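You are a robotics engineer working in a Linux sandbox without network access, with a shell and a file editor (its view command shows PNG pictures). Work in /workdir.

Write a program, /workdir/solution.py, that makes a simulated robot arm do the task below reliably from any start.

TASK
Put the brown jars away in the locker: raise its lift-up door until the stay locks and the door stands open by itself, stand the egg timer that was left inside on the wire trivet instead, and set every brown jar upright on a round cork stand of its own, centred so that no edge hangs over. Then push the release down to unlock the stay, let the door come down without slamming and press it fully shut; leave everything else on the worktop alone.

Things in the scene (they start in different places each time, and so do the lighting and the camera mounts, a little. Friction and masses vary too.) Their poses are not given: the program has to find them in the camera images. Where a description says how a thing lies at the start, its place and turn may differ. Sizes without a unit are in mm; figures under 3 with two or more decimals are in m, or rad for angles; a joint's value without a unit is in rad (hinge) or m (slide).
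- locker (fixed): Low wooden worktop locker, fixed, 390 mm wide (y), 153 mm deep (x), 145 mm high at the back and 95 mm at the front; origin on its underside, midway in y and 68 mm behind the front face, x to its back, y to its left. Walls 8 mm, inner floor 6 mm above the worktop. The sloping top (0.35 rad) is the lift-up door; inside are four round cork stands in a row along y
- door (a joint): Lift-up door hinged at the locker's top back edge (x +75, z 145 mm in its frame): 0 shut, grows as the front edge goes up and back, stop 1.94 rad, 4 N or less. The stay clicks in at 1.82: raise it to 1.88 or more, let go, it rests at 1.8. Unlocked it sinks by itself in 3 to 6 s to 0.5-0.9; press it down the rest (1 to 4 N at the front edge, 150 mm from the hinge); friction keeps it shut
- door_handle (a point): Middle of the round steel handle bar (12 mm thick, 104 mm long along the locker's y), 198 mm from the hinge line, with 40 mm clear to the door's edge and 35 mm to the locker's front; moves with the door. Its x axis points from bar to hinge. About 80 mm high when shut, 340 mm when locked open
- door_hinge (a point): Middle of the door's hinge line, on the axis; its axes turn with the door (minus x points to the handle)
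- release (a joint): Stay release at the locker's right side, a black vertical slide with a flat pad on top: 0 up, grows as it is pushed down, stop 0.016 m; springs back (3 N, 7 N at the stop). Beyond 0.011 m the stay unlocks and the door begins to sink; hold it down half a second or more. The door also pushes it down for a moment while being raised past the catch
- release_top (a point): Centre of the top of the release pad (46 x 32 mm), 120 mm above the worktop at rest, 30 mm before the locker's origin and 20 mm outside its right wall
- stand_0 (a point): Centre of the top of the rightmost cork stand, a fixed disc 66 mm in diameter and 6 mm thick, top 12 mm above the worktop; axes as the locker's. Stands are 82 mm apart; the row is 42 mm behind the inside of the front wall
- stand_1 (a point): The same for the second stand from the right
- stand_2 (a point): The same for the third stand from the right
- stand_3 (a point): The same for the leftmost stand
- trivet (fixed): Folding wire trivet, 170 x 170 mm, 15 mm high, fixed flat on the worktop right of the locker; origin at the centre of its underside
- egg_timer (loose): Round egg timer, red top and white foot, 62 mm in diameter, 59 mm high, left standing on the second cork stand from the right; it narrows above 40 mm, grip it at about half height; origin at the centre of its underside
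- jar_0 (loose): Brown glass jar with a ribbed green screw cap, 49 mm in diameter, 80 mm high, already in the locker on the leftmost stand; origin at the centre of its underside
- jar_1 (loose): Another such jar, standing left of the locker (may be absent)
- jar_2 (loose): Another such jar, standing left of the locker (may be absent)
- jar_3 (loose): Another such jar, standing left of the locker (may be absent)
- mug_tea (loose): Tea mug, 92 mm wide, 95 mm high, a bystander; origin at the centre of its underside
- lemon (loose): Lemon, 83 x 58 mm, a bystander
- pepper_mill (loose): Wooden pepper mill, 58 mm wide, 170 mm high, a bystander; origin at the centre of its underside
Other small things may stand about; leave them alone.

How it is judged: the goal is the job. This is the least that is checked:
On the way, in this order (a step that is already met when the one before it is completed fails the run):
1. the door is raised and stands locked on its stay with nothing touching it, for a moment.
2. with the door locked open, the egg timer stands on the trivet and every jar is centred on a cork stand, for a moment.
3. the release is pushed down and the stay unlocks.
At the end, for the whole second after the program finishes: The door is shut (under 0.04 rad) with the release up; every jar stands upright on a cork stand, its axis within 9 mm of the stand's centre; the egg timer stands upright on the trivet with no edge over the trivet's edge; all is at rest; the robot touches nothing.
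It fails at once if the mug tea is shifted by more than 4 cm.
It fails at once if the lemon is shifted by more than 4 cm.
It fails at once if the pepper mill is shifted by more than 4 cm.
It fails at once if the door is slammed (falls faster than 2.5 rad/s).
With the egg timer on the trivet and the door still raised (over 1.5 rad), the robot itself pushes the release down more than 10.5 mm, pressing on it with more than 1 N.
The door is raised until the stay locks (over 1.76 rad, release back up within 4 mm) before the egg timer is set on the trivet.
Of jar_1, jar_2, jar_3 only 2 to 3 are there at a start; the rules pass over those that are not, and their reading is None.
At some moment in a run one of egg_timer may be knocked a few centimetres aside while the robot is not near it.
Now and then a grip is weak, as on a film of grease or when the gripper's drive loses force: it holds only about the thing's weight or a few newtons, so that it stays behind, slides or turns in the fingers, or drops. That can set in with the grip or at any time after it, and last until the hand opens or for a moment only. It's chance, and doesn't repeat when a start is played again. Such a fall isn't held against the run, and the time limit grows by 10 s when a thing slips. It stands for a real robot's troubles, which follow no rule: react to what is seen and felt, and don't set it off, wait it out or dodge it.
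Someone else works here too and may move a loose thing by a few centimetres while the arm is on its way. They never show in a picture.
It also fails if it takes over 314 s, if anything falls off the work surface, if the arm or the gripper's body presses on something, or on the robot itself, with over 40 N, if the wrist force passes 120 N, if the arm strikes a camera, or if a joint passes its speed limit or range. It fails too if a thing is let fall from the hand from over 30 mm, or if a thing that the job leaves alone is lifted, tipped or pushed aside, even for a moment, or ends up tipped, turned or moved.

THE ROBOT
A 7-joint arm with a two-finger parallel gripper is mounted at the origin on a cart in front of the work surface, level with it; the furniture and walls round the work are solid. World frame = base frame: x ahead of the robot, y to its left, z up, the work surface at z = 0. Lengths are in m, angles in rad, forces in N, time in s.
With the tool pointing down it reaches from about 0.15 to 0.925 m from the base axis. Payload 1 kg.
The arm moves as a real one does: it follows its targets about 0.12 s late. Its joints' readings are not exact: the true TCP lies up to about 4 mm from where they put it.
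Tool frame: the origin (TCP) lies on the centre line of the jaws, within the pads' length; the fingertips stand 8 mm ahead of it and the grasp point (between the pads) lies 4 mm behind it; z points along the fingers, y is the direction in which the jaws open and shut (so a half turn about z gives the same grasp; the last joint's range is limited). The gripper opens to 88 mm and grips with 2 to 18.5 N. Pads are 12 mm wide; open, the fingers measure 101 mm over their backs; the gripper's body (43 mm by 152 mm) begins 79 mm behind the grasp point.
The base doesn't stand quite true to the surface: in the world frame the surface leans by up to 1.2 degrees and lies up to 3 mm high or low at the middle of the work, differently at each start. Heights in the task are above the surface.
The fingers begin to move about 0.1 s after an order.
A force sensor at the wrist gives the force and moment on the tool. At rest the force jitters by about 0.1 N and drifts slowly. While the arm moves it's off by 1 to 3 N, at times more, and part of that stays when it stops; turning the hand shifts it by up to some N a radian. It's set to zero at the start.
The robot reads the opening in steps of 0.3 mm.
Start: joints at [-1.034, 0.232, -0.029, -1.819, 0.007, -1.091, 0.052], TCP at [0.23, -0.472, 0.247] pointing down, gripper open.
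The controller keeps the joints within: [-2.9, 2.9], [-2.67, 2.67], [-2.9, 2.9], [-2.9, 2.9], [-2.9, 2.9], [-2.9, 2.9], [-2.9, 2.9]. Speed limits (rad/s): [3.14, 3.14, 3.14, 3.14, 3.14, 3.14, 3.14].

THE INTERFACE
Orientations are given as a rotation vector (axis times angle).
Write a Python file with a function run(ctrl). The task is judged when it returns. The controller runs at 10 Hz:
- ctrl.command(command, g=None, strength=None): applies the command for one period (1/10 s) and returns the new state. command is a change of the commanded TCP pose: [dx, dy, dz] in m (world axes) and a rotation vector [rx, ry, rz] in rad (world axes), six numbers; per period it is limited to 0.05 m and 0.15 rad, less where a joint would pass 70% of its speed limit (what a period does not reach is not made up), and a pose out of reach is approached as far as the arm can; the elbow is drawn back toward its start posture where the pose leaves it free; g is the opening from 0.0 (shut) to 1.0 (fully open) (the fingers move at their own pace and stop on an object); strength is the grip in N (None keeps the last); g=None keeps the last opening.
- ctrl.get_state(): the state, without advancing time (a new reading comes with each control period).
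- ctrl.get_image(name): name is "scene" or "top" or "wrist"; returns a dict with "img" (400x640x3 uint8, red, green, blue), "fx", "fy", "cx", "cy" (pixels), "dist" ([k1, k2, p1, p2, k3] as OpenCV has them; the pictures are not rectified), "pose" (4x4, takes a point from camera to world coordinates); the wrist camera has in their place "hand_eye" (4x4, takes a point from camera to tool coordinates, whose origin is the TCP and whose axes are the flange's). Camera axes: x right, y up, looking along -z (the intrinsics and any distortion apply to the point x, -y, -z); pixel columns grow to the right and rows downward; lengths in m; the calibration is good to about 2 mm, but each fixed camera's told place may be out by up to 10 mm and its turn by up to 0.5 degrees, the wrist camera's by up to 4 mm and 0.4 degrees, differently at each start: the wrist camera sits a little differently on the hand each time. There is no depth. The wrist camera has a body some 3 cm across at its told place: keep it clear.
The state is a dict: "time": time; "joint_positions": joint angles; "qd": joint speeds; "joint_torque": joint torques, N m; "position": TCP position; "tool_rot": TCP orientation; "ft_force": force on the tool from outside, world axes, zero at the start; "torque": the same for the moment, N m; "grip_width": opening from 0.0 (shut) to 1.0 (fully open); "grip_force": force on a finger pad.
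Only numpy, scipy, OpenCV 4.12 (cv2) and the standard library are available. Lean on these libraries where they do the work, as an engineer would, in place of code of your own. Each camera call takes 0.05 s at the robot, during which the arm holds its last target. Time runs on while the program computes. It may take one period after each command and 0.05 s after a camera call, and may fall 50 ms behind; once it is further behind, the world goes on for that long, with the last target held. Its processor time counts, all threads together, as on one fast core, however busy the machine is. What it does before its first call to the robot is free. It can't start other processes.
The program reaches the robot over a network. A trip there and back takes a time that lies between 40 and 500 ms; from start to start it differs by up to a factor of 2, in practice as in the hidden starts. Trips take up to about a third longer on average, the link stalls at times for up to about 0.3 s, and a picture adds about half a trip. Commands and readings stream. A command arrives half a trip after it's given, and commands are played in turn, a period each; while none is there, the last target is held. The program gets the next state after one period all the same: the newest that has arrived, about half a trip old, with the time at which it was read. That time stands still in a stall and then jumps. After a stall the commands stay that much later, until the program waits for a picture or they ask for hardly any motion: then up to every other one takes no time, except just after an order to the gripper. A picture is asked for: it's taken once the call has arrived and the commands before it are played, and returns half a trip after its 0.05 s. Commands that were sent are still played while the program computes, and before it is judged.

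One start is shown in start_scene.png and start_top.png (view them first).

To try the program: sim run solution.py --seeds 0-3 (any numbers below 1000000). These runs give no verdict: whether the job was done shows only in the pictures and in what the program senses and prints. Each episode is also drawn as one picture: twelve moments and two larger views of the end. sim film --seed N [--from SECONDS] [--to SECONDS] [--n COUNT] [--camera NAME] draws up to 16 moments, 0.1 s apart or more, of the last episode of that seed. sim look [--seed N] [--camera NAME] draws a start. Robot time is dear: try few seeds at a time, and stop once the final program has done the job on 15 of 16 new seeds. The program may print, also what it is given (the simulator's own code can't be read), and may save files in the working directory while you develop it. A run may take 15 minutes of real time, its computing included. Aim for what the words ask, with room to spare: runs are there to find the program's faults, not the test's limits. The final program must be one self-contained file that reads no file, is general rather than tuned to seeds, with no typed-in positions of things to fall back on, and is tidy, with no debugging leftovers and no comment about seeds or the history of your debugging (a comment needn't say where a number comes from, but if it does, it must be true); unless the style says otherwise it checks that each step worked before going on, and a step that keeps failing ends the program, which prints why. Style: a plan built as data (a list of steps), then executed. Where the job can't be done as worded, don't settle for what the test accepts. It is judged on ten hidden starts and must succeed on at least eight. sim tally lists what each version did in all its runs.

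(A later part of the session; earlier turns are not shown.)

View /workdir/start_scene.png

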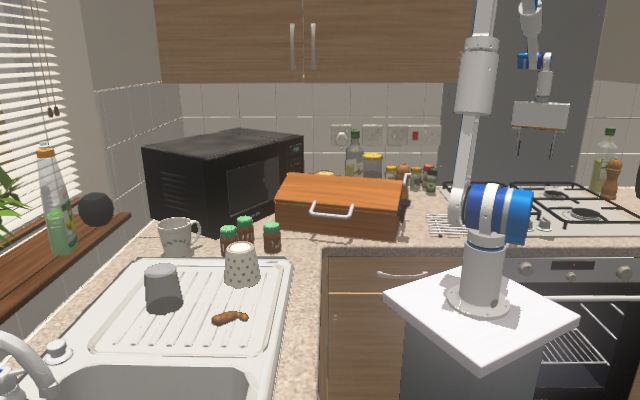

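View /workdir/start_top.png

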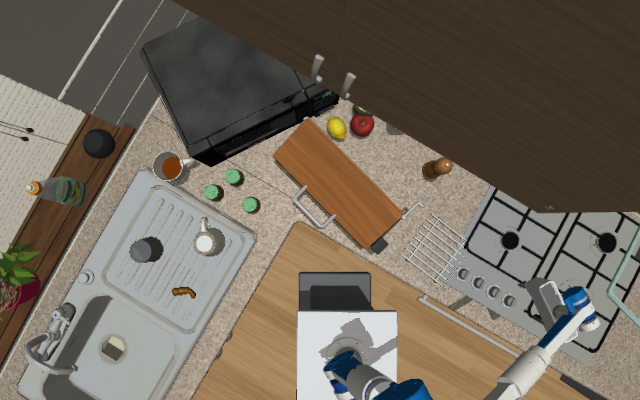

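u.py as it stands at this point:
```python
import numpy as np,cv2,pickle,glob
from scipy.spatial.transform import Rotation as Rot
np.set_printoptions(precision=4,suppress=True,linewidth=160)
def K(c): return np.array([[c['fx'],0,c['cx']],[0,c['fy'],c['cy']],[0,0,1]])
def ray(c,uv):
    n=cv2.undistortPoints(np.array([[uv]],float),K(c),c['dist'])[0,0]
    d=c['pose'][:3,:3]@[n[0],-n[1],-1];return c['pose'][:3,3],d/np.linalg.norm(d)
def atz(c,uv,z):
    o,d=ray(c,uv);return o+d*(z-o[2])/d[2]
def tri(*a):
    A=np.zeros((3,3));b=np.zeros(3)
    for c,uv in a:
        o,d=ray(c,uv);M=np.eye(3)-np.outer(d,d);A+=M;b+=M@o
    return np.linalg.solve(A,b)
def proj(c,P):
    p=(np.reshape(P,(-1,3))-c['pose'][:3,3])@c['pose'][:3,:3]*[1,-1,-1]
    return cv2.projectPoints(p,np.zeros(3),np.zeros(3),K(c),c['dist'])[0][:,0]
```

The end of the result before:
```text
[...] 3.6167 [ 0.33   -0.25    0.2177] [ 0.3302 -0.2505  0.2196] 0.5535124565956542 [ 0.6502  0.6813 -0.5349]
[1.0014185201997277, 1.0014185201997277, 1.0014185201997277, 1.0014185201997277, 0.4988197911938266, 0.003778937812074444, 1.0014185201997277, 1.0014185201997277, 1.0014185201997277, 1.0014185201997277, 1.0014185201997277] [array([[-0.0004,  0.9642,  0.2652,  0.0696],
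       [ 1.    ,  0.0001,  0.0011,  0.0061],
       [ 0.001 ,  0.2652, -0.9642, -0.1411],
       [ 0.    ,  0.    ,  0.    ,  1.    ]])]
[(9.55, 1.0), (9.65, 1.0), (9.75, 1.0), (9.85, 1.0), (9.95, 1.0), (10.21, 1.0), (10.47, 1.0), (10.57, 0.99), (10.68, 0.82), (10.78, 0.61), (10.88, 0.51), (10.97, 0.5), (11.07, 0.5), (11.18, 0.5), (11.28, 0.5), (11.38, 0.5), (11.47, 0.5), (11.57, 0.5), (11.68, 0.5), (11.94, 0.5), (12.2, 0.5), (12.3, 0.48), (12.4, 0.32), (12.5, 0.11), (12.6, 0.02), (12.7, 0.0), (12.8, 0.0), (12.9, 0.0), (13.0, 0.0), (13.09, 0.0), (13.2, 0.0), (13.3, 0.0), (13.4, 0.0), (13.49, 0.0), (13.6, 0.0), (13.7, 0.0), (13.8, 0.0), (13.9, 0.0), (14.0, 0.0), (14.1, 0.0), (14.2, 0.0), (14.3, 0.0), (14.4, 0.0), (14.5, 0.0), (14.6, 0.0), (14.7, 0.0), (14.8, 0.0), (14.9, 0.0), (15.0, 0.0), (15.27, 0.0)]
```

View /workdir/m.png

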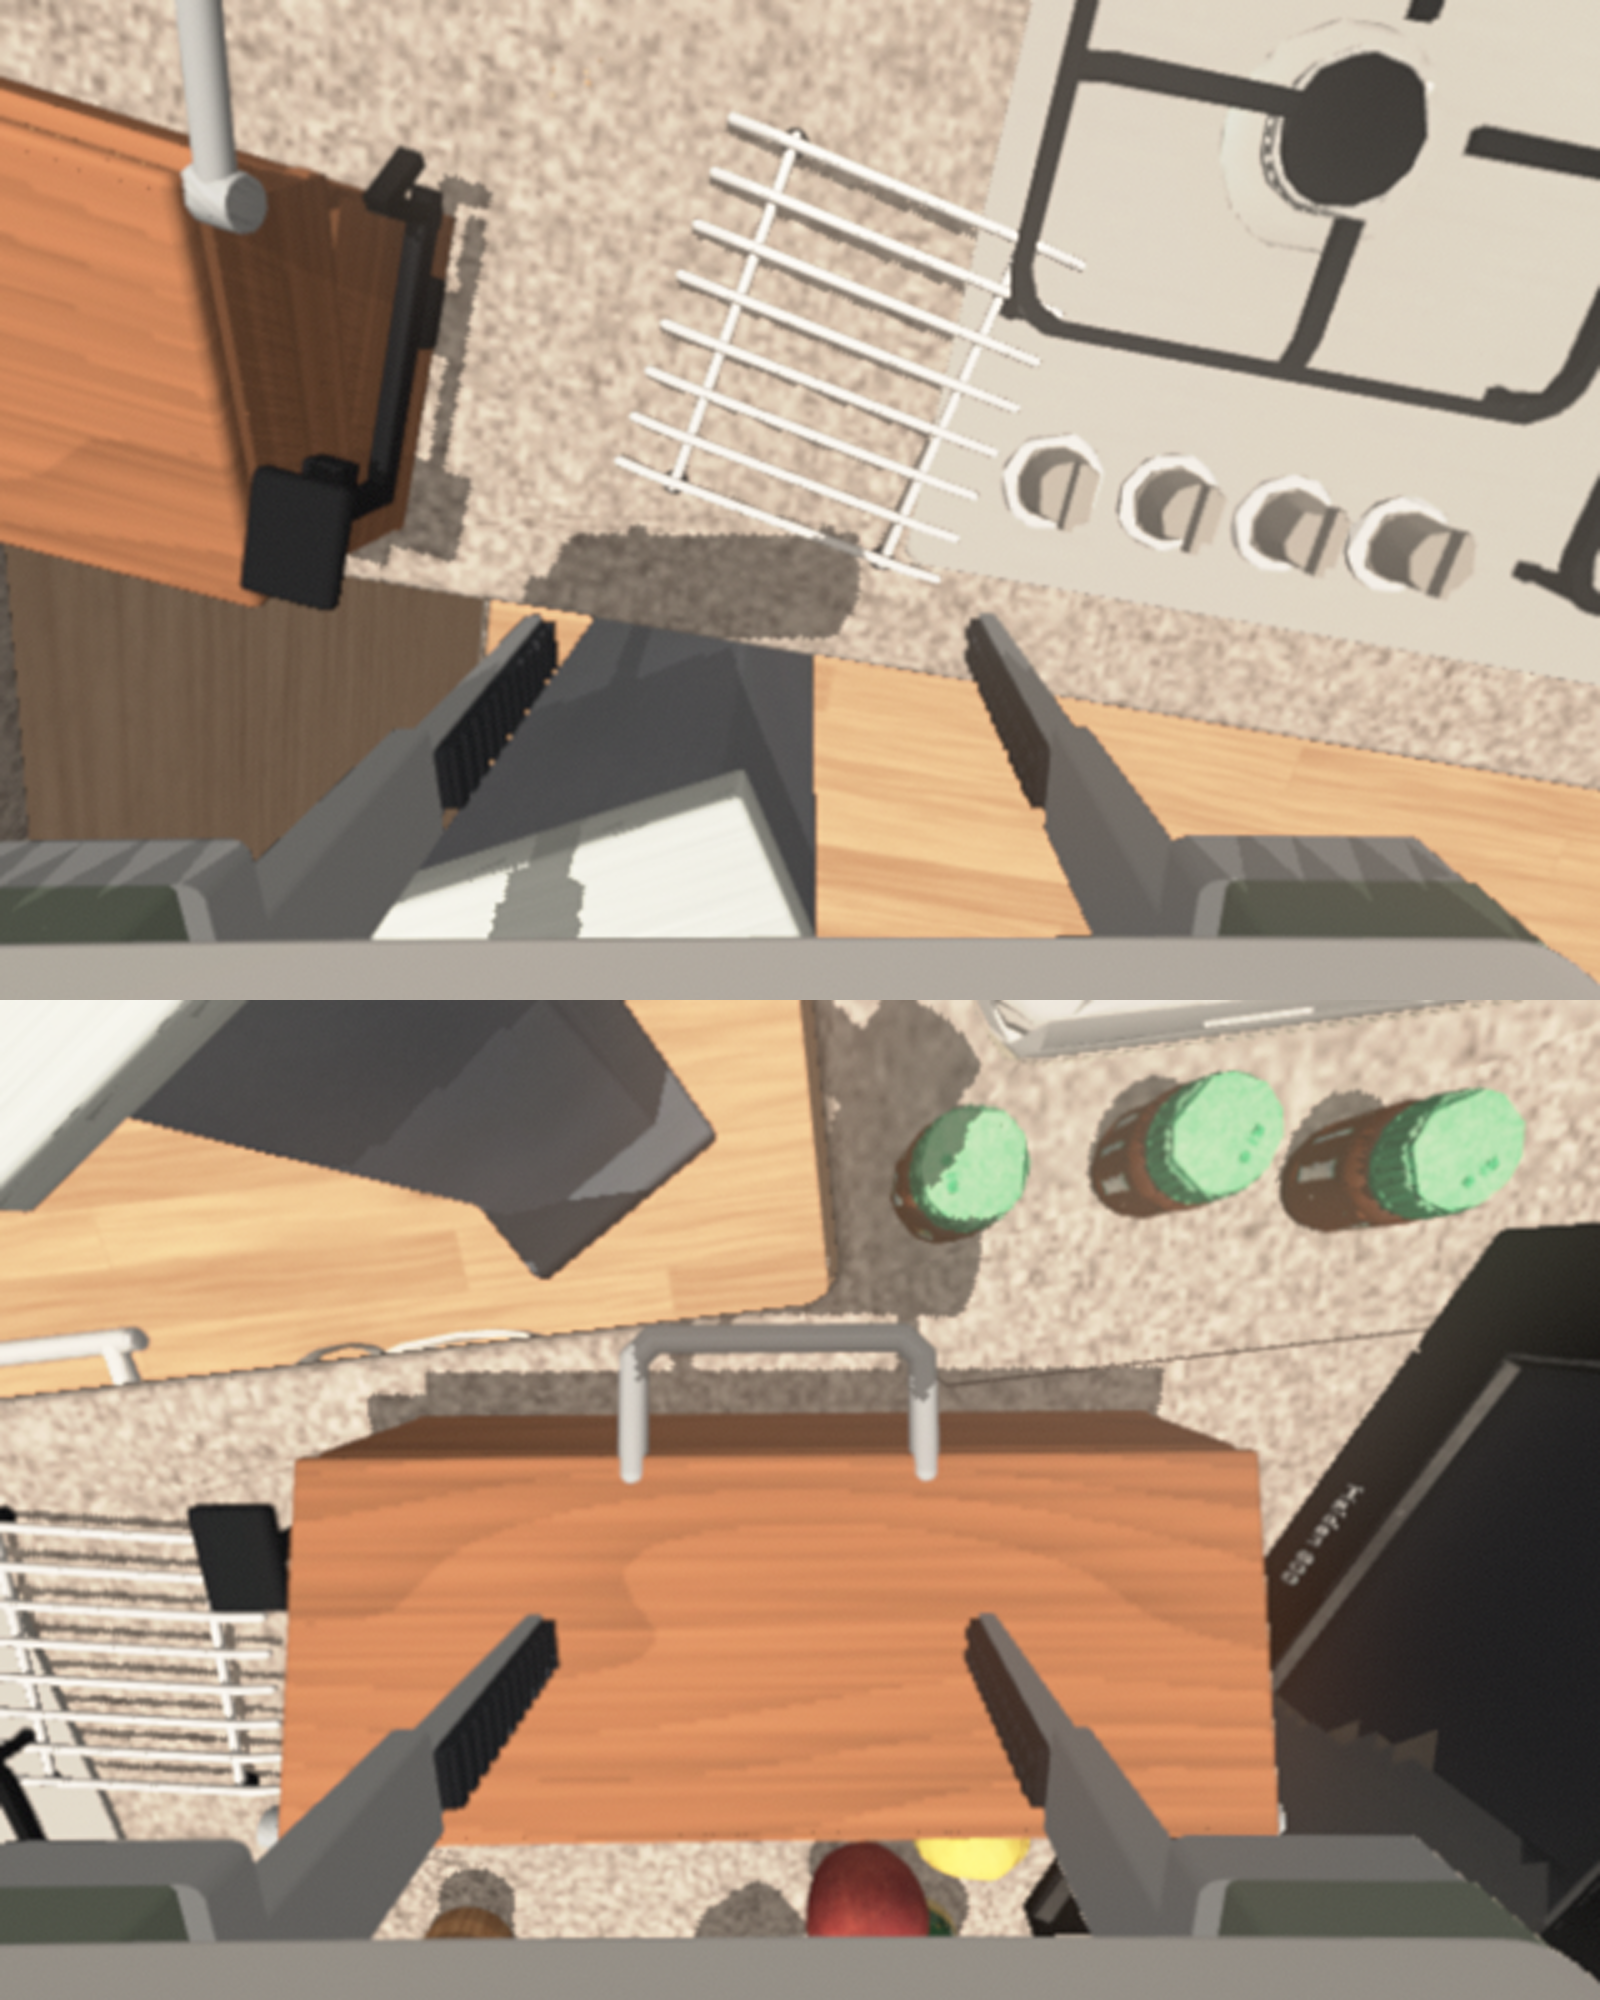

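```bash
cd /workdir; cat > a.py <<'E'
from u import *
log,pics=pickle.load(open('d/e1.pkl','rb'))
D=pickle.load(open(glob.glob('d/s0*')[0],'rb'))
w=dict(pics[3][0]);w['pose']=w['hand_eye']
im=cv2.resize(w['img'][235:315,160:440,::-1],None,fx=6,fy=6,interpolation=cv2.INTER_CUBIC)
for s in(-1,1):
  for x in(-6,6):
    for y in (44.06,50.5):
      for z in(8,-16):
        p=proj(w,np.array([x,s*y,z])/1000)[0];cv2.circle(im,tuple(((p-[160,235]+.5)*6).astype(int)),3,(0,255,0),-1)
out=[im]
rows=[]
for c in(pics[3][0],pics[6][0],D['top']):
    h=cv2.cvtColor(c['img'],cv2.COLOR_RGB2HSV)
    rows.append(np.hstack([cv2.applyColorMap(np.clip(h[...,0].astype(int)*8,0,255).astype('u1'),cv2.COLORMAP_TURBO),cv2.applyColorMap(h[...,1],cv2.COLORMAP_TURBO)]))
a=np.vstack(rows);a=np.pad(a,((0,0),(0,im.shape[1]-a.shape[1]),(0,0)))
cv2.imwrite('m.png',np.vstack([im,a]))
for c,pts in((pics[3][0],[(300,220),(200,172),(100,130),(400,150),(300,60),(480,50),(440,70),(300,135),(190,280),(210,270)]),(D['top'],[(330,190),(300,260),(222,190),(420,110),(430,160),(220,100),(30,200),(90,170)])):
    h=cv2.cvtColor(c['img'],cv2.COLOR_RGB2HSV)
    print([(p,tuple(h[p[1],p[0]].tolist())) for p in pts])
E
python a.py
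```

View /workdir/m.png

```text
[((300, 220), (11, 142, 218)), ((200, 172), (11, 132, 106)), ((100, 130), (16, 104, 234)), ((400, 150), (14, 53, 134)), ((300, 60), (16, 102, 236)), ((480, 50), (59, 55, 227)), ((440, 70), (14, 97, 103)), ((300, 135), (15, 25, 143)), ((190, 280), (0, 5, 51)), ((210, 270), (120, 8, 33))]
[((330, 190), (13, 176, 136)), ((300, 260), (16, 130, 167)), ((222, 190), (60, 79, 159)), ((420, 110), (14, 98, 65)), ((430, 160), (15, 169, 59)), ((220, 100), (20, 36, 63)), ((30, 200), (15, 195, 171)), ((90, 170), (13, 156, 80))]
```

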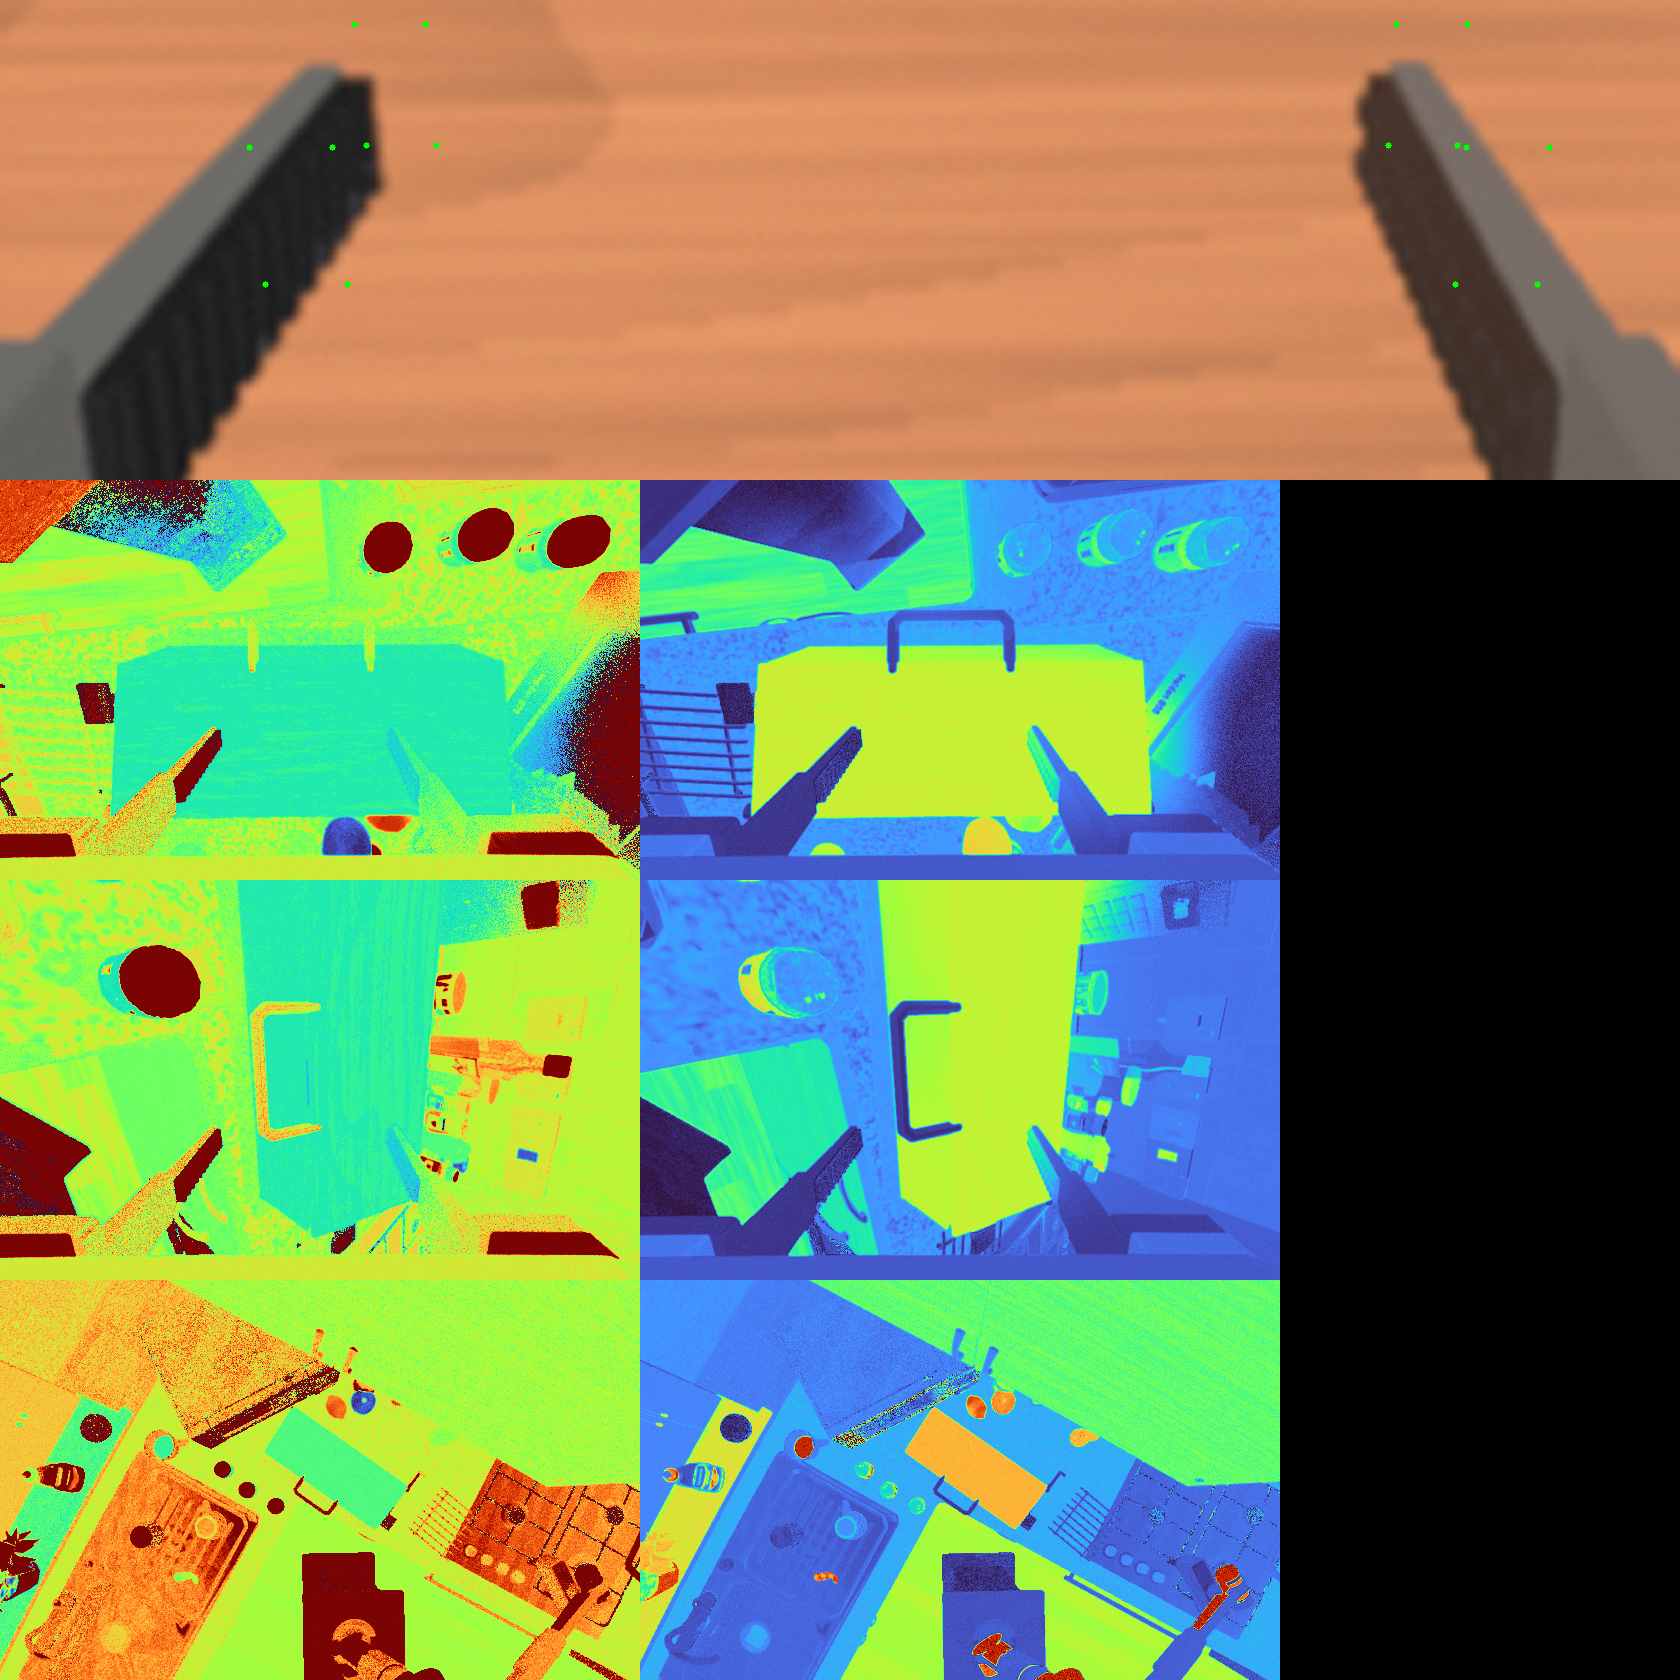

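```bash
cd /workdir; cat > vis.py <<'E'
import cv2, numpy as np
from scipy.optimize import least_squares
from scipy.spatial.transform import Rotation as Rot
def pose(rot,pos):
    T=np.eye(4);T[:3,:3]=rot.as_matrix();T[:3,3]=pos;return T
def apply(T,p): return np.asarray(p,float)@T[:3,:3].T+T[:3,3]
class View:
    def __init__(s,shot,T):
        s.img=shot['img'];s.T=T
        s.K=np.array([[shot['fx'],0,shot['cx']],[0,shot['fy'],shot['cy']],[0,0,1]]);s.dist=np.asarray(shot['dist'],float)
        s.hsv=cv2.cvtColor(cv2.GaussianBlur(s.img,(3,3),.7),cv2.COLOR_RGB2HSV)
    def ideal(s,px): return cv2.undistortPoints(np.reshape(px,(-1,1,2)).astype(float),s.K,s.dist,P=s.K)[:,0]
    def project(s,P,T=None):
        T=s.T if T is None else T
        c=(np.reshape(P,(-1,3))-T[:3,3])@T[:3,:3]*[1,-1,-1]
        return c[:,:2]/c[:,2:]*s.K[[0,1],[0,1]]+s.K[:2,2]
    def outline(s,mask,step=2):
        cs=cv2.findContours(mask,cv2.RETR_EXTERNAL,cv2.CHAIN_APPROX_NONE)[0]
        px=np.concatenate(cs)[::step,0]
        px=px[(px>3).all(1)&(px<np.array(mask.shape[::-1])-4).all(1)]
        soft=cv2.GaussianBlur(mask.astype('f4'),(0,0),2)
        n=-np.stack([cv2.Sobel(soft,-1,*d)[px[:,1],px[:,0]] for d in((1,0),(0,1))],1)
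        n/=np.linalg.norm(n,axis=1,keepdims=True)+1e-9
        t=np.arange(-2,3.01,.5);g=(px[:,None]+t[:,None]*n[:,None]).astype('f4')
        prof=cv2.remap(s.img.astype('f4'),g,None,cv2.INTER_LINEAR)
        ax=prof[:,:1]-prof[:,-1:]
        a=np.clip(((prof-prof[:,-1:])*ax).sum(2)/((ax**2).sum(2)+1e-6),0,1)
        return s.ideal(px+n*(t[0]+np.trapezoid(a,t))[:,None])
def hull_gap(model,pts):
    h=model[cv2.convexHull(model.astype('f4'),returnPoints=False)[:,0]]
    e=np.roll(h,-1,0)-h;n=np.c_[e[:,1],-e[:,0]];n/=np.linalg.norm(n,axis=1,keepdims=True)+1e-12
    return (pts@n.T-(h*n).sum(1)).max(1)
def blobs(m,a):
    n,l,st,c=cv2.connectedComponentsWithStats(m.astype('u1'))
    return [(l==i).astype('u1') for i in range(1,n) if st[i,4]>=a]
def ring(r,z,n=32):
    a=np.arange(n)*2*np.pi/n;return np.c_[r*np.cos(a),r*np.sin(a),np.full(n,z)]
E
cat > ba.py <<'E'
from u import *
from vis import *
log,pics=pickle.load(open('d/e1.pkl','rb'))
L0=pose(Rot.from_euler('z',-37.1,degrees=True),[.514,.074,0])
def model(d):
    xf,zf,xb,zb,w,bx,bw,th=d
    return np.array([[x,s*y,z] for s in(1,-1) for x,y,z in[(xf,w,zf),(xb,w,zb),(xf+th*.34,w,zf-th*.94),(bx,bw,0),(.085,bw,0),(.085,bw,.14),(bx,bw,.09)]])
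J0=np.array([[.5279,.3948,0],[.4666,.3239,0],[.4179,.2397,0]])
V=[]
d0=np.array([-.07,.103,.08,.153,.195,-.068,.195,.008])
for i,(w,s,_) in enumerate(pics):
    if i==0: continue
    tool=pose(Rot.from_rotvec(s['tool_rot']),s['position']);v=View(w,tool@w['hand_eye']);v.tool=tool;v.he=w['hand_eye']
    h,S,_=cv2.split(v.hsv)
    m=sum(blobs((h>=8)&(h<=12)&(S>110),3000));v.lp=v.outline(m,3)
    v.lp=v.lp[np.abs(hull_gap(v.project(apply(L0,model(d0))),v.lp))<20]
    v.j=[]
    for b in blobs((h>40)&(h<85)&(S>35)&(v.hsv[...,2]>60),600):
        p=v.outline(b)
        if len(p)<30: continue
        e=np.linalg.norm(v.project(J0+[0,0,.075])-p.mean(0),axis=1)
        if e.min()<25: v.j.append((e.argmin(),p))
    V.append(v)
def res(x,sep=False):
    L=L0@pose(Rot.from_rotvec(x[3:6]),x[:3]);r=[]
    for v in V:
        T=v.tool@pose(Rot.identity(),x[6:9])@v.he@pose(Rot.from_rotvec(x[9:12]),[0,0,0])
        r.append(hull_gap(v.project(apply(L,model(d0+x[12:20])),T),v.lp))
        for k,p in v.j:
            c=apply(np.linalg.inv(L0),J0[k])+np.r_[x[20+2*k:22+2*k],0]
            r.append(hull_gap(v.project(apply(L,c+np.r_[ring(.022+x[26],.08+x[28]),ring(.022+x[29],.062+x[27])]),T),p))
    if sep: return r
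    return np.concatenate(r+[x[12:20]*200,x[17:19]*20000,x[26:]*100])
x=np.zeros(30)
for f in(4,1.5,.6): x=least_squares(res,x,loss='cauchy',f_scale=f,x_scale=.002).x
print('L',x[:6],'he',x[6:12],'d',d0+x[12:20],'cap',.022+x[26],.08+x[28],.022+x[29],.062+x[27])
print([round(float(np.median(np.abs(r))),2) for r in res(x,True)])
he=pose(Rot.identity(),x[6:9])@V[0].he@pose(Rot.from_rotvec(x[9:12]),[0,0,0])
pickle.dump((he,L0@pose(Rot.from_rotvec(x[3:6]),x[:3])),open('d/he1.pkl','wb'))
w=dict(pics[3][0]);w['pose']=he
im=cv2.resize(w['img'][235:315,160:440,::-1],None,fx=6,fy=6,interpolation=cv2.INTER_CUBIC)
for s in(-1,1):
  for x in(-6,6):
    for y in (44.06,50.5):
      for z in(8,-16):
        p=proj(w,np.array([x,s*y,z])/1000)[0];cv2.circle(im,tuple(((p-[160,235]+.5)*6).astype(int)),3,(0,255,0),-1)
cv2.imwrite('m.png',im)
E
python ba.py
```

View /workdir/m.png

```text
L [ 0.0154 -0.0014 -0.0006 -0.0103 -0.0036  0.0193] he [ 0.0026  0.0028  0.0029  0.0005 -0.0038  0.0124] d [-0.0668  0.1044  0.078   0.1537  0.1969 -0.068   0.1826  0.008 ] cap 0.022447818979057507 0.08269700777361193 0.024365973391437815 0.06750805661159669
[0.28, 2.17, 0.36, 0.33, 0.47, 0.49, 0.33, 0.38, 0.66, 0.51, 0.44, 0.82, 0.71, 0.41, 0.43, 0.31, 0.58, 0.26, 0.34, 0.57, 0.31, 0.53, 0.46, 0.44, 0.55, 0.75, 0.32, 0.6, 0.35]
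```

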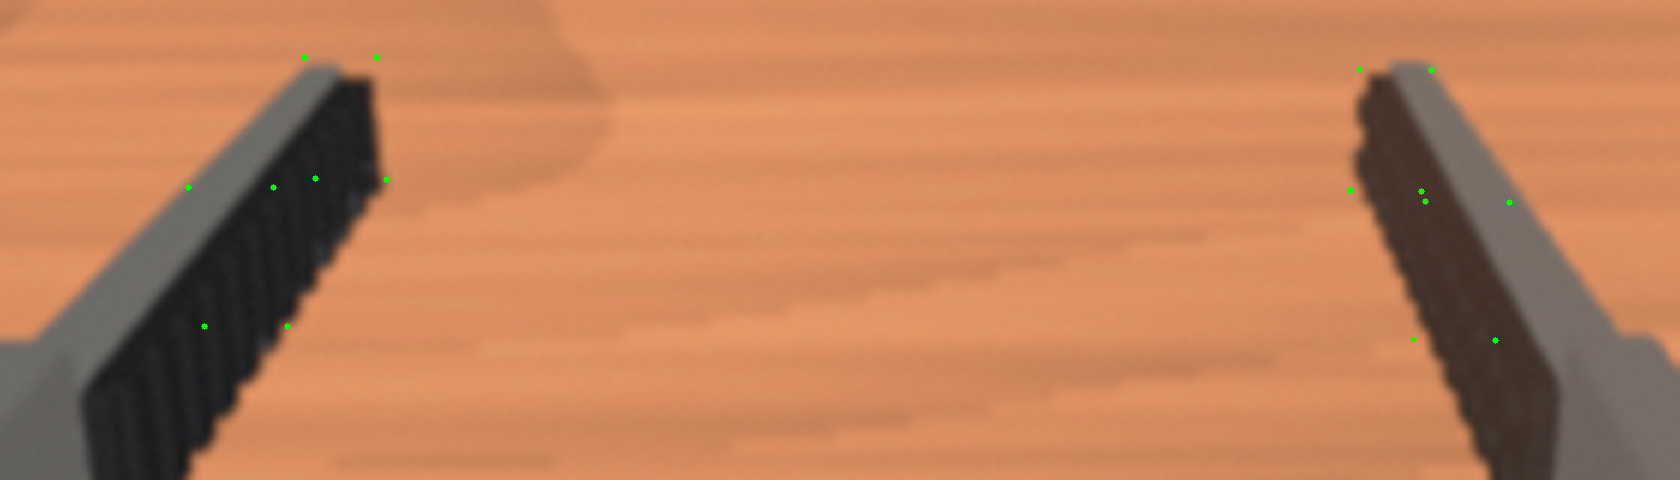

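```bash
cd /workdir; python - <<'E'
s=open('ba.py').read()
s=s.replace("xf,zf,xb,zb,w,bx,bw,th=d","xf,zf,xb,zb,w,bb,bw,th=d;bx=-.068").replace("(.085,bw,0),(.085,bw,.14)","(bb,bw,0),(bb,bw,.14)").replace(".195,-.068,.195",".195,.078,.195")
s=s.replace("x[17:19]*20000,","").replace("if i==0","if i<=2")
s=s[:s.index("w=dict(pics[3]")]+'''
L=L0@pose(Rot.from_rotvec(x[3:6]),x[:3]);out=[]
for v in [View(pics[i][0],pose(Rot.from_rotvec(pics[i][1]['tool_rot']),pics[i][1]['position'])@he) for i in(1,2,3,7)]:
    im=cv2.resize(v.img[:,:,::-1],None,fx=1.5,fy=1.5)
    pts=np.r_[model(d0+x[12:20]),[[.075-.198*np.cos(.335),y,.08] for y in(-.052,0,.052)],[[-.03+a,-.215+b,.12] for a in(-.023,.023) for b in(-.016,.016)],[[.075,-.21,.145]]]
    for p in v.project(apply(L,pts)): cv2.circle(im,tuple(((p+.5)*1.5).astype(int)),2,(0,255,0),-1)
    out.append(im)
cv2.imwrite('m.png',np.vstack([np.hstack(out[:2]),np.hstack(out[2:])]))
'''
open('ba.py','w').write(s)
E
python ba.py
```

View /workdir/m.png

```text
L [ 0.0155 -0.0016 -0.0018 -0.0098  0.0084  0.0193] he [ 0.0025  0.0029  0.0026  0.001  -0.0034  0.0124] d [-0.0635  0.1062  0.0761  0.1558  0.1971  0.078   0.1948  0.008 ] cap 0.022482107757095714 0.08163909226911228 0.02437704628516816 0.06645354473719232
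[0.37, 0.32, 0.45, 0.49, 0.28, 0.38, 0.64, 0.49, 0.4, 0.79, 0.77, 0.37, 0.43, 0.28, 0.57, 0.24, 0.36, 0.59, 0.3, 0.3, 0.53, 0.45, 0.57, 1.08, 0.32, 0.6, 0.33]
```

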